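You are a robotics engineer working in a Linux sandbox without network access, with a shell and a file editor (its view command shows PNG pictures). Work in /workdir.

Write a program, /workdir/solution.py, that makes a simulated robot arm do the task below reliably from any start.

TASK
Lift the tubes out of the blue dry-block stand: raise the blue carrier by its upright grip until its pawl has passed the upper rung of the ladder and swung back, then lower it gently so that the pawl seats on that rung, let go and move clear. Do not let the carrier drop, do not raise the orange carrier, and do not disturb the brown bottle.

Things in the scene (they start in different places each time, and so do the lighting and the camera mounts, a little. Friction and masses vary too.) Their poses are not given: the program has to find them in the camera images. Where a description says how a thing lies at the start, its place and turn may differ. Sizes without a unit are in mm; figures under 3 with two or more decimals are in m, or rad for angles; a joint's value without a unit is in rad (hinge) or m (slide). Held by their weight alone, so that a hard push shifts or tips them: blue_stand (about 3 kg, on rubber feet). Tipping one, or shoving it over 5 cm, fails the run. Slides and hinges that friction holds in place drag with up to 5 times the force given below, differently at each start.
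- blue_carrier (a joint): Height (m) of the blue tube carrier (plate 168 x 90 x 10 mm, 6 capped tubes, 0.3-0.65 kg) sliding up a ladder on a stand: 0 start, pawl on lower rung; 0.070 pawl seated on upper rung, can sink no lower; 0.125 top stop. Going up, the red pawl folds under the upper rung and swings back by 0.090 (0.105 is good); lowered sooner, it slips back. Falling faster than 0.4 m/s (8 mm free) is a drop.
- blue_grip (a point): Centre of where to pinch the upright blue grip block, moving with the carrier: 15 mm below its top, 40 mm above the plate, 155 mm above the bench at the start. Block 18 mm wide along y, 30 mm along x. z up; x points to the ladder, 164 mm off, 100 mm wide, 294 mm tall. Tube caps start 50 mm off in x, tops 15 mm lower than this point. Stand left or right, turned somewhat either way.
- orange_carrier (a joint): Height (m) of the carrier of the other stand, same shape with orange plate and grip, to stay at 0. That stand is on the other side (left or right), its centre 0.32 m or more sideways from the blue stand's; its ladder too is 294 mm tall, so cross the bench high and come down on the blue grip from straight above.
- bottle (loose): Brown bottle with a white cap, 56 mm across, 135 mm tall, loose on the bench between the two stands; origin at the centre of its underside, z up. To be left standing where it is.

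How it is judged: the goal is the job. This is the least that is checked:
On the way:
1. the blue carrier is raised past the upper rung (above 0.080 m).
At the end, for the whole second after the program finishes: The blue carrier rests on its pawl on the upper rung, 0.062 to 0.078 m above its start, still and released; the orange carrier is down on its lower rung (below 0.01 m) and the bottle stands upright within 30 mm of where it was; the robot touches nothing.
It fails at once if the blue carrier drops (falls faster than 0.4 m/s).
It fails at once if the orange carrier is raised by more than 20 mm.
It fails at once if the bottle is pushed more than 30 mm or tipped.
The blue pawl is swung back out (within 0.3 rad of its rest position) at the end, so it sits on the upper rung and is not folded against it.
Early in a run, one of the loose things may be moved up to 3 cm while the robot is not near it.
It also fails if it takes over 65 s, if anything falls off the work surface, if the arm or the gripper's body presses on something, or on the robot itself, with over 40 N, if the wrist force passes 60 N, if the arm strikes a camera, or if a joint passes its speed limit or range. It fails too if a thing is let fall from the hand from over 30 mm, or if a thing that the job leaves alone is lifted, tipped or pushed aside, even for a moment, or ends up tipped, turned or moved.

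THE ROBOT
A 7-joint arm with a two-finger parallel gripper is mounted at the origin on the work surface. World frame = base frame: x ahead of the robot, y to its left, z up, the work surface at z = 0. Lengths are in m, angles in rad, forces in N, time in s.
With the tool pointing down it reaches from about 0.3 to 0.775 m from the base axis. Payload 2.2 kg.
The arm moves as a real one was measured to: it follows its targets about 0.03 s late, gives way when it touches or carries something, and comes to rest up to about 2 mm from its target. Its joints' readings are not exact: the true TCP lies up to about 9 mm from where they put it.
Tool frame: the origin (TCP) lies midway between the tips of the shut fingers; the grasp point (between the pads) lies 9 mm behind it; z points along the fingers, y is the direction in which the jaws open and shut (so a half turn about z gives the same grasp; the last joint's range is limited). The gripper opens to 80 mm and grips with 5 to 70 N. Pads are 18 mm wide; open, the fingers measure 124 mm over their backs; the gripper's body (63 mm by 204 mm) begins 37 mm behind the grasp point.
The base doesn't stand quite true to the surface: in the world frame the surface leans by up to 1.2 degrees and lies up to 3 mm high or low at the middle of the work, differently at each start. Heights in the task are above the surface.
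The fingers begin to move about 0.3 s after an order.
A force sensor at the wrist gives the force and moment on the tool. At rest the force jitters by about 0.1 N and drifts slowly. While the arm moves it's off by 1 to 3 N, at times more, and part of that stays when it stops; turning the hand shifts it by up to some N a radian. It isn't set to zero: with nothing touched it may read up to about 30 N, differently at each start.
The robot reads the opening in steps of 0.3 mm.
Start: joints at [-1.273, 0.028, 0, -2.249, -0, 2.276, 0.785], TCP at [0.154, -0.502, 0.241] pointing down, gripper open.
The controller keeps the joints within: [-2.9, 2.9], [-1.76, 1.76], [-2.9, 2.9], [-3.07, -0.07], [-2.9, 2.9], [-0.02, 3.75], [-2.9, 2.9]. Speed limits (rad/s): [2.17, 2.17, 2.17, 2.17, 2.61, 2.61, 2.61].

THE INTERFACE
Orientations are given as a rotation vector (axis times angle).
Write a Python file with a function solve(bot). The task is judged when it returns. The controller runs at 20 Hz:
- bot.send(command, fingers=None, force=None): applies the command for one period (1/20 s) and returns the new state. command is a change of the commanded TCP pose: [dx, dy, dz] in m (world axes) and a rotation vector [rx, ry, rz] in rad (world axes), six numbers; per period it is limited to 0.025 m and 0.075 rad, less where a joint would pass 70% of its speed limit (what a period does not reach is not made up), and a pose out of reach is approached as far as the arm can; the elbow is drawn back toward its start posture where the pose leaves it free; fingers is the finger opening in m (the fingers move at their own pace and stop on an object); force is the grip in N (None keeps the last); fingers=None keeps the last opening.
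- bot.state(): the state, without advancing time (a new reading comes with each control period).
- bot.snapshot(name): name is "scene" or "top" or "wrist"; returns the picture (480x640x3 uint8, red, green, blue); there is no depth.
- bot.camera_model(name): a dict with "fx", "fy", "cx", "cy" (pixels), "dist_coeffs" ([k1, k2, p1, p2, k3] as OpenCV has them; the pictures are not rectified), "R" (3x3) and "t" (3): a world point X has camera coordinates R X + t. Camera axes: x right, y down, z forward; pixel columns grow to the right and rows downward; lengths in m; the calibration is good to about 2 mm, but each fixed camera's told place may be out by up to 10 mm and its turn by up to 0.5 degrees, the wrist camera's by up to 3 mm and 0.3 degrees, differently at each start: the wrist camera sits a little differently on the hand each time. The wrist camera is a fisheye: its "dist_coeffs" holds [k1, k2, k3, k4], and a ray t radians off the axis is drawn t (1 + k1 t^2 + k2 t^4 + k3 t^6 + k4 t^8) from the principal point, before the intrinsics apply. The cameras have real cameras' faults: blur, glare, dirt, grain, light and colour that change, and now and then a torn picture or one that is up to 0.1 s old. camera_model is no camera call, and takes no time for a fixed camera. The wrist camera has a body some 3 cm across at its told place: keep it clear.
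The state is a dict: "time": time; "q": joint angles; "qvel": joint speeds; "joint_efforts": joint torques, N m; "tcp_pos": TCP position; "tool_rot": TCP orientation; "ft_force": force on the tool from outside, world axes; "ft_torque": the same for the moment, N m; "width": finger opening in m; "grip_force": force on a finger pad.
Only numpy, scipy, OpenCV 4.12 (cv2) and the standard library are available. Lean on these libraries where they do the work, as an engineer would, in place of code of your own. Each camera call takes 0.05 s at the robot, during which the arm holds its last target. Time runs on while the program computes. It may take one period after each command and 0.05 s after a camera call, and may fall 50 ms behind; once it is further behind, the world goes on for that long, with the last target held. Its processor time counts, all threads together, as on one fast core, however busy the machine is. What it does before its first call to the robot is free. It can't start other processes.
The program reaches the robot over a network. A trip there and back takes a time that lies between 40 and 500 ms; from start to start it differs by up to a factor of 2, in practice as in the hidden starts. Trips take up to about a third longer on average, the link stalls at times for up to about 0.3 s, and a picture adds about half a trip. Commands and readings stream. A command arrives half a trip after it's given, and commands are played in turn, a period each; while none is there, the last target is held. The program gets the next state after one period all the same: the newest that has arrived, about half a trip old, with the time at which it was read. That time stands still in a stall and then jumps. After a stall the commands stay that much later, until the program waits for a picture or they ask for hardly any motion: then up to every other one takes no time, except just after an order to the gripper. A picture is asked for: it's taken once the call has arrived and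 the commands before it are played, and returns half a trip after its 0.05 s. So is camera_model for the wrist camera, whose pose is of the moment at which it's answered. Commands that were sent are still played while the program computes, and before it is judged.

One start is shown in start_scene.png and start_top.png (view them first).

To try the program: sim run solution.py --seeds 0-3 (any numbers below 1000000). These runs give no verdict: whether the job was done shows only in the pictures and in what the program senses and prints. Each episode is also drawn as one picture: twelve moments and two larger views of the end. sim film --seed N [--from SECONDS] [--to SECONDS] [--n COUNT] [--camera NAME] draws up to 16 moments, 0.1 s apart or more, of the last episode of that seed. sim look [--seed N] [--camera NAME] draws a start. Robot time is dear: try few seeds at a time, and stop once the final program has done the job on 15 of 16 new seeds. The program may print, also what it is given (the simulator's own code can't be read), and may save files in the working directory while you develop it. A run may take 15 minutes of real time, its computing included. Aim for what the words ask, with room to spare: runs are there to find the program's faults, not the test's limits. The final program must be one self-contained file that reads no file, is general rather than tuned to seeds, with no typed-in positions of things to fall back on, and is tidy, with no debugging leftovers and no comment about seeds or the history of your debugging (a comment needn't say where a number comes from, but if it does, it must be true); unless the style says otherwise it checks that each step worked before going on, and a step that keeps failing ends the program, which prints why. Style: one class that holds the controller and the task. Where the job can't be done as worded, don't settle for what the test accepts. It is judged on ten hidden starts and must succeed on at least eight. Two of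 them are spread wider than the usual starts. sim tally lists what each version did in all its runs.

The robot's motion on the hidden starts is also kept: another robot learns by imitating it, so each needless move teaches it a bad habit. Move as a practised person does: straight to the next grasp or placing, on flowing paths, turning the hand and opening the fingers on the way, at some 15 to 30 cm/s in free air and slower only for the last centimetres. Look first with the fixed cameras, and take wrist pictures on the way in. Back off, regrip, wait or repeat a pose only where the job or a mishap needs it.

View /workdir/start_scene.png

View /workdir/start_top.png

```bash
cd /workdir; ls -la; sim --help; sim run --help; sim look --help; sim film --help; nproc; python3 -c "import cv2,scipy;print(cv2.__version__,scipy.__version__)"
```

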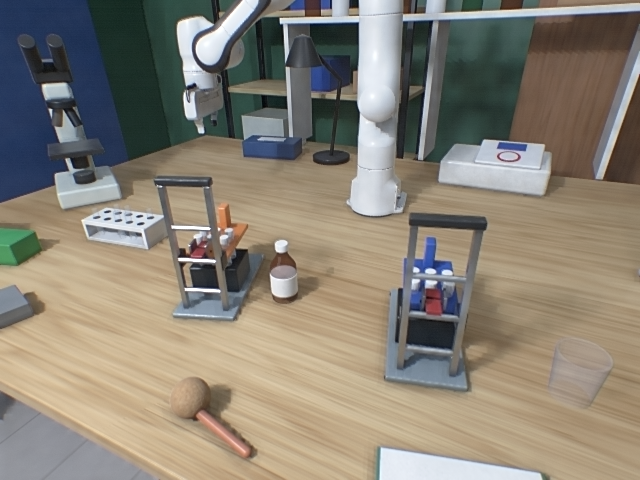

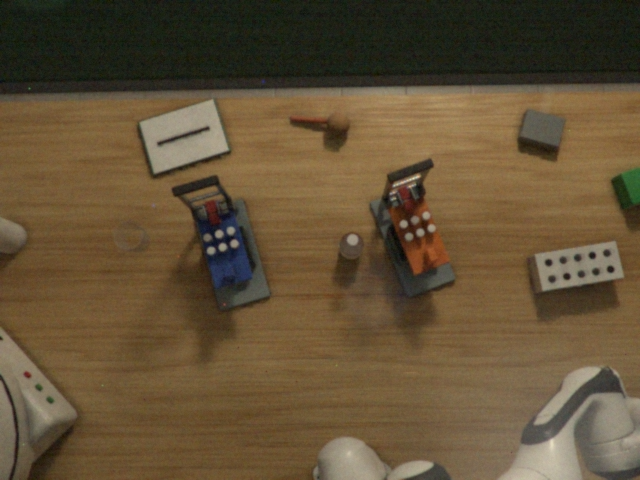

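```text
total 824
drwxr-xr-x  3 agent agent   4096 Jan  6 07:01 .
drwxr-xr-x 23 root  root    4096 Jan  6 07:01 ..
drwxr-xr-x  2 agent agent   4096 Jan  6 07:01 pics
-rw-r--r--  1 agent agent 390845 Jan  1  1970 start_scene.png
-rw-r--r--  1 agent agent 434600 Jan  1  1970 start_top.png
usage: sim [-h] {run,look,film,tally} ...

positional arguments:
  {run,look,film,tally}

options:
  -h, --help            show this help message and exit
usage: sim run [-h] [--seeds SEEDS] [--film] program

positional arguments:
  program

options:
  -h, --help     show this help message and exit
  --seeds SEEDS
  --film
usage: sim look [-h] [--seed SEED] [--camera CAMERA]

options:
  -h, --help       show this help message and exit
  --seed SEED
  --camera CAMERA
usage: sim film [-h] [--seed SEED] [--from START] [--to STOP] [--n N]
                [--camera CAMERA]

options:
  -h, --help       show this help message and exit
  --seed SEED
  --from START
  --to STOP
  --n N
  --camera CAMERA
4
4.12.0 1.16.1
```

```bash
cd /workdir; for s in 1 2 3; do sim look --seed $s --camera top; done; sim look --seed 1 --camera wrist; sim look --seed 1; ls pics; sim tally
```

```text
picture: /workdir/pics/look_1.png
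picture: /workdir/pics/look_2.png
picture: /workdir/pics/look_3.png
picture: /workdir/pics/look_4.png
picture: /workdir/pics/look_5.png
look_1.png
look_2.png
look_3.png
look_4.png
look_5.png
no runs yet
```

```bash
cd /workdir; for s in 4 5 6 7 8 9 10 11 12; do sim look --seed $s --camera top; done >/dev/null; python3 -c "
import cv2,numpy as np
I=[cv2.imread(f'pics/look_{i}.png') for i in [1,2,3,6,7,8,9,10,11,12,13,14]]
print(I[0].shape)
cv2.imwrite('m.png',np.vstack([np.hstack(I[i:i+3]) for i in range(0,12,3)]))"
```

View /workdir/m.png

View /workdir/pics/look_4.png

```text
(480, 640, 3)
```

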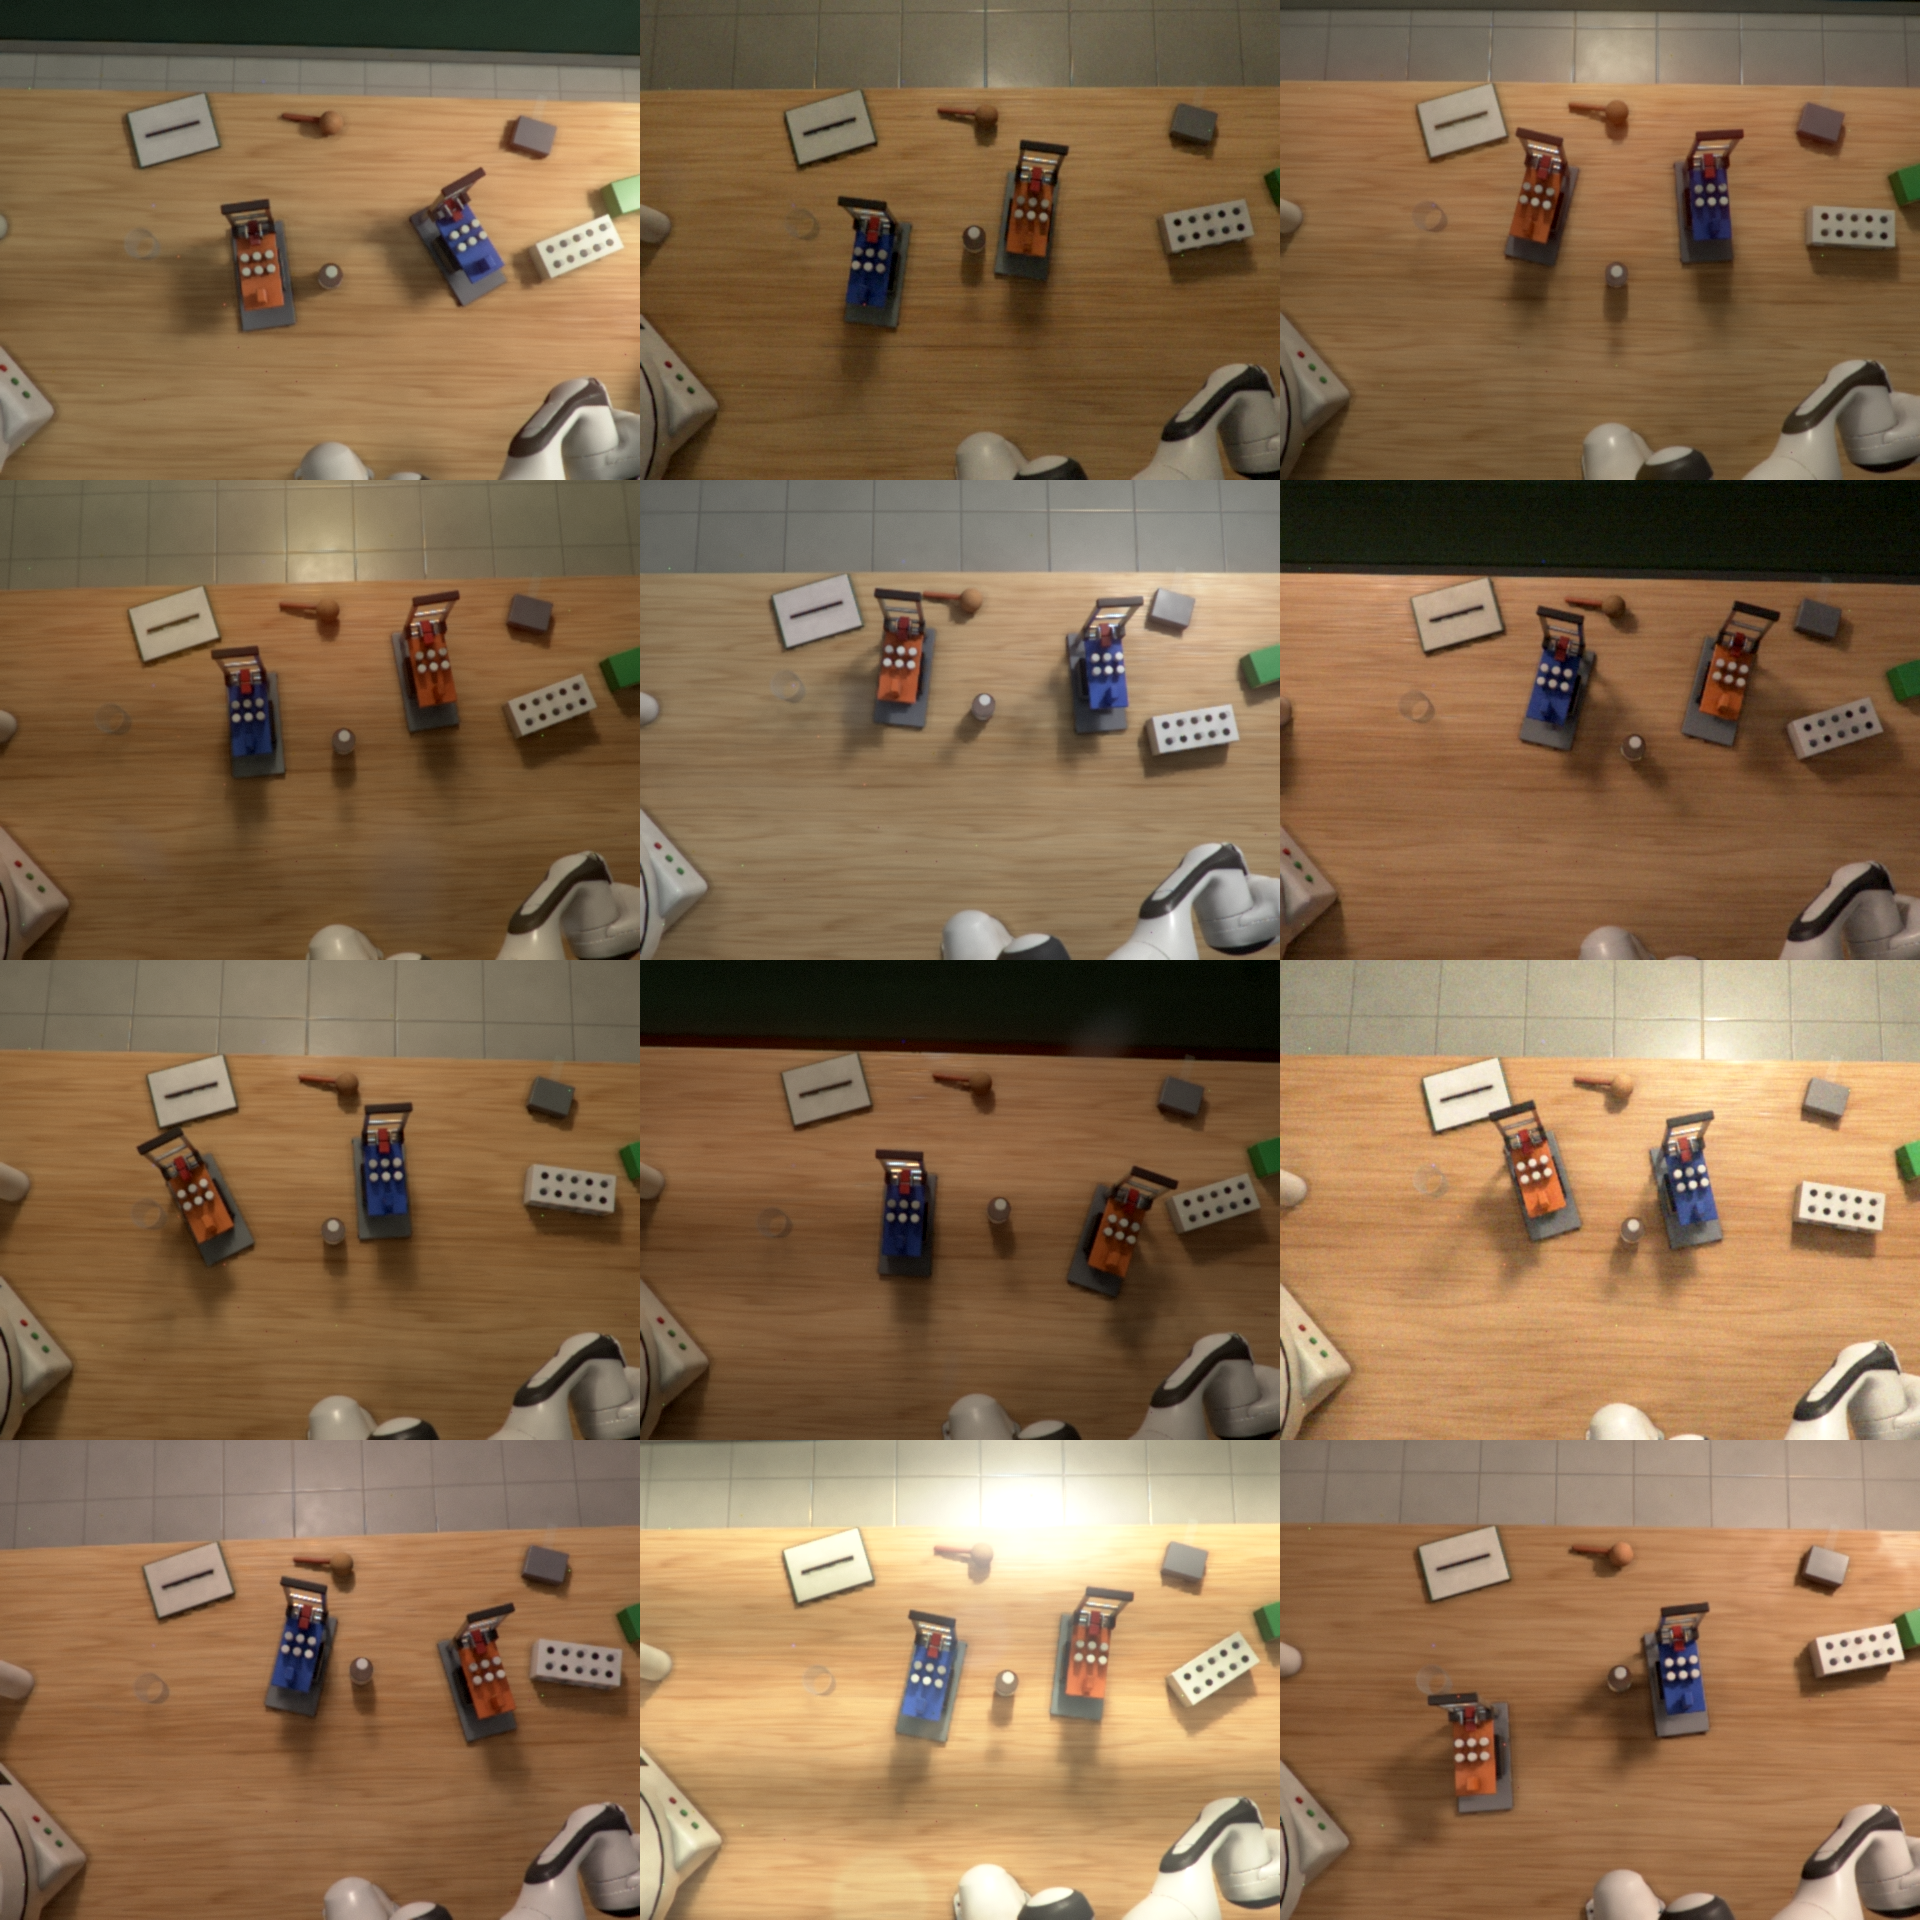

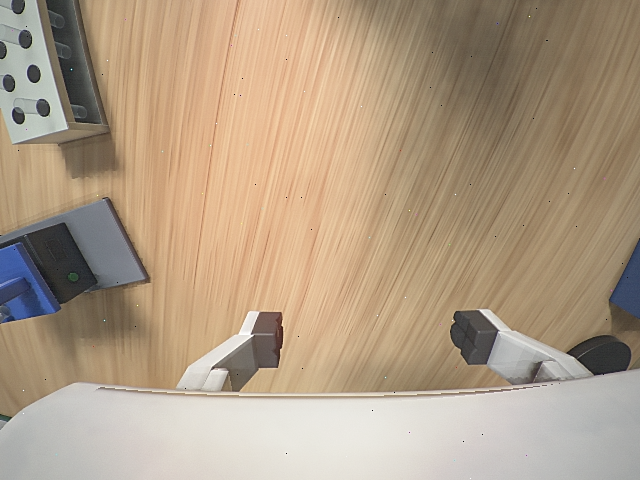

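```bash
cd /workdir; mkdir -p data; cat > cap.py <<'E'
import numpy as np, pickle, time, os, glob
def solve(bot):
    d={'s':bot.state()}
    for n in ('top','scene','wrist'):
        d[n]=bot.snapshot(n); d[n+'_m']=bot.camera_model(n); print(n,bot.state()['time'])
    print(d['s']); print(d['top_m'],d['wrist_m'],d['scene_m'])
    pickle.dump(d,open('/workdir/data/cap_%d.pkl'%(time.time()*1000),'wb'))
E
time sim run cap.py --seeds 1-3; ls data pics
```

```text
seed 1: ran (2.45 s)
  peaks (forces smoothed over 0.04 s; joint_speed as a share of its limit): {'wrist_N': 0.06, 'joint_speed': 0.0}
  printed:
    top 0.225
    scene 0.525
    wrist 1.0583
    {'time': 0.0, 'q': array([-1.27309835e+00,  2.70479541e-02,  1.13833094e-04, -2.25025521e+00,
           -4.28781658e-06,  2.27617541e+00,  7.85396171e-01]), 'qvel': array([-9.24909932e-04, -1.33196851e-03,  9.97101191e-04,  2.36068804e-05,
            7.34824134e-04,  6.10479293e-04,  3.18752512e-04]), 'joint_efforts': array([  0.46789945, -29.25927951,   0.49693969,  21.43805328,
             0.4814845 ,   2.47554617,  -0.06779708]), 'tcp_pos': array([ 0.15387681, -0.50132562,  0.24082106]), 'tool_rot': array([-2.52588780e+00,  1.86689124e+00,  1.42445938e-03]), 'ft_force': array([ 0.786038  , -5.47154399, -2.42225582]), 'ft_torque': array([ 0.0171163 , -0.01782953,  0.01679125]), 'grip_force': 0.0, 'width': 0.080427}
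    {'fx': 608.8, 'fy': 608.8, 'cx': 326.9666666666667, 'cy': 256.03333333333336, 'dist_coeffs': array([-0.0193,  0.    ,  0.    ,  0.    ,  0.    ]), 'R': array([[ 0.01466192, -0.99970454,  0.0193869 ],
           [-0.9901675 , -0.0172142 , -0.13882364],
           [ 0.13911635, -0.01716086, -0.99012734]]), 't': array([0.02903934, 0.51059191, 1.43696103])} {'fx': 237.05, 'fy': 237.6, 'cx': 319.5, 'cy': 239.5, 'dist_coeffs': array([0.3497, 0.0012, 0.    , 0.    ]), 'R': array([[-9.55703991e-01, -2.94329088e-01,  5.18861490e-04],
           [-2.76527042e-01,  8.98500697e-01,  3.40924175e-01],
           [-1.00810099e-01,  3.25679115e-01, -9.40090654e-01]]), 't': array([0.02434374, 0.44825021, 0.51656779])} {'fx': 413.4, 'fy': 413.4, 'cx': 314.8, 'cy': 247.5, 'dist_coeffs': array([0.05, 0.  , 0.  , 0.  , 0.  ]), 'R': array([[-0.49541841,  0.86859945, -0.00977686],
           [ 0.43281186,  0.23707073, -0.86975362],
           [-0.75314971, -0.4351235 , -0.49338935]]), 't': array([ 0.22908183, -0.15204257,  1.30510178])}
seed 2: ran (2.99 s)
  peaks (forces smoothed over 0.04 s; joint_speed as a share of its limit): {'wrist_N': 0.06, 'joint_speed': 0.0}
  printed:
    top 0.3333
    scene 0.8
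    wrist 1.5417
    {'time': 0.0, 'q': array([-1.27308579e+00,  2.70426198e-02,  1.52530654e-04, -2.25025280e+00,
           -1.19335958e-05,  2.27618393e+00,  7.85402468e-01]), 'qvel': array([ 5.94240460e-04,  5.94388930e-04,  1.86254726e-04, -1.22086339e-03,
            2.42413747e-04,  2.46374889e-04,  9.45138182e-05]), 'joint_efforts': array([ -0.24679221, -29.08139508,  -0.21459838,  21.51709876,
             0.48634312,   2.48818588,  -0.07717575]), 'tcp_pos': array([ 0.15390277, -0.50132114,  0.24082564]), 'tool_rot': array([-2.52594527e+00,  1.86683625e+00,  1.40840799e-03]), 'ft_force': array([-0.22658805, -1.98117922, -8.08356347]), 'ft_torque': array([ 0.04199848, -0.1156925 ,  0.02484693]), 'grip_force': 0.0, 'width': 0.080427}
    {'fx': 608.8, 'fy': 608.8, 'cx': 326.9666666666667, 'cy': 256.03333333333336, 'dist_coeffs': array([-0.0193,  0.    ,  0.    ,  0.    ,  0.    ]), 'R': array([[ 0.00182633, -0.99919855, -0.03998646],
           [-0.98778159,  0.00442869, -0.15578163],
           [ 0.15583387,  0.0397824 , -0.98698185]]), 't': array([0.06875163, 0.50588498, 1.43089303])} {'fx': 237.05, 'fy': 237.6, 'cx': 319.5, 'cy': 239.5, 'dist_coeffs': array([0.3497, 0.0012, 0.    , 0.    ]), 'R': array([[-9.55694830e-01, -2.94358838e-01,  5.16310469e-04],
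           [-2.76555860e-01,  8.98491887e-01,  3.40924016e-01],
           [-1.00817898e-01,  3.25676531e-01, -9.40090713e-01]]), 't': array([0.02434555, 0.44824586, 0.51656885])} {'fx': 413.4, 'fy': 413.4, 'cx': 314.8, 'cy': 247.5, 'dist_coeffs': array([0.05, 0.  , 0.  , 0.  , 0.  ]), 'R': array([[-0.49729654,  0.86704322,  0.03053197],
           [ 0.4085282 ,  0.26506932, -0.87340882],
           [-0.76537629, -0.42187001, -0.48602966]]), 't': array([ 0.19857265, -0.11239155,  1.29671897])}
seed 3: ran (2.51 s)
  peaks (forces smoothed over 0.04 s; joint_speed as a share of its limit): {'wrist_N': 0.06, 'joint_speed': 0.0}
  printed:
    top 0.2417
    scene 0.5583
    wrist 1.1167
    {'time': 0.0, 'q': array([-1.27310197e+00,  2.70466161e-02,  1.79922429e-04, -2.25024836e+00,
            1.12735928e-05,  2.27616967e+00,  7.85405235e-01]), 'qvel': array([ 1.36797339e-05,  9.82498269e-04, -3.11601763e-04, -7.60214397e-04,
           -1.19495242e-04, -4.98013006e-04, -3.45792830e-04]), 'joint_efforts': array([ -0.62522925, -29.3512695 ,  -0.59313268,  21.37281077,
             0.48571798,   2.47276888,  -0.06076845]), 'tcp_pos': array([ 0.15391039, -0.50131703,  0.24082422]), 'tool_rot': array([-2.52592059e+00,  1.86683094e+00,  1.40867059e-03]), 'ft_force': array([2.68490301, 0.07799213, 0.42415837]), 'ft_torque': array([-0.00643229, -0.04047124,  0.01319873]), 'grip_force': 0.0, 'width': 0.080427}
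    {'fx': 608.8, 'fy': 608.8, 'cx': 326.9666666666667, 'cy': 256.03333333333336, 'dist_coeffs': array([-0.0193,  0.    ,  0.    ,  0.    ,  0.    ]), 'R': array([[ 0.01506556, -0.99987022, -0.00570667],
           [-0.9903661 , -0.01413616, -0.13775033],
           [ 0.13765178,  0.00772698, -0.99045054]]), 't': array([0.02268985, 0.4871313 , 1.46784987])} {'fx': 237.05, 'fy': 237.6, 'cx': 319.5, 'cy': 239.5, 'dist_coeffs': array([0.3497, 0.0012, 0.    , 0.    ]), 'R': array([[-9.55686222e-01, -2.94386785e-01,  5.14918373e-04],
           [-2.76582391e-01,  8.98483029e-01,  3.40925840e-01],
           [-1.00826707e-01,  3.25675711e-01, -9.40090052e-01]]), 't': array([0.02434582, 0.44824871, 0.5165672 ])} {'fx': 413.4, 'fy': 413.4, 'cx': 314.8, 'cy': 247.5, 'dist_coeffs': array([0.05, 0.  , 0.  , 0.  , 0.  ]), 'R': array([[-0.50453602,  0.86332762, -0.01043183],
           [ 0.41568336,  0.23230356, -0.87934203],
           [-0.75673691, -0.44799607, -0.47607644]]), 't': array([ 0.23058119, -0.10316698,  1.30511221])}
3 run
data:
cap_1799218958224.pkl
cap_1799218958542.pkl
cap_1799218958631.pkl

pics:
look_1.png
look_10.png
look_11.png
look_12.png
look_13.png
look_14.png
look_2.png
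look_3.png
look_4.png
look_5.png
look_6.png
look_7.png
look_8.png
look_9.png

real	0m4.154s
user	0m0.022s
sys	0m0.007s
```

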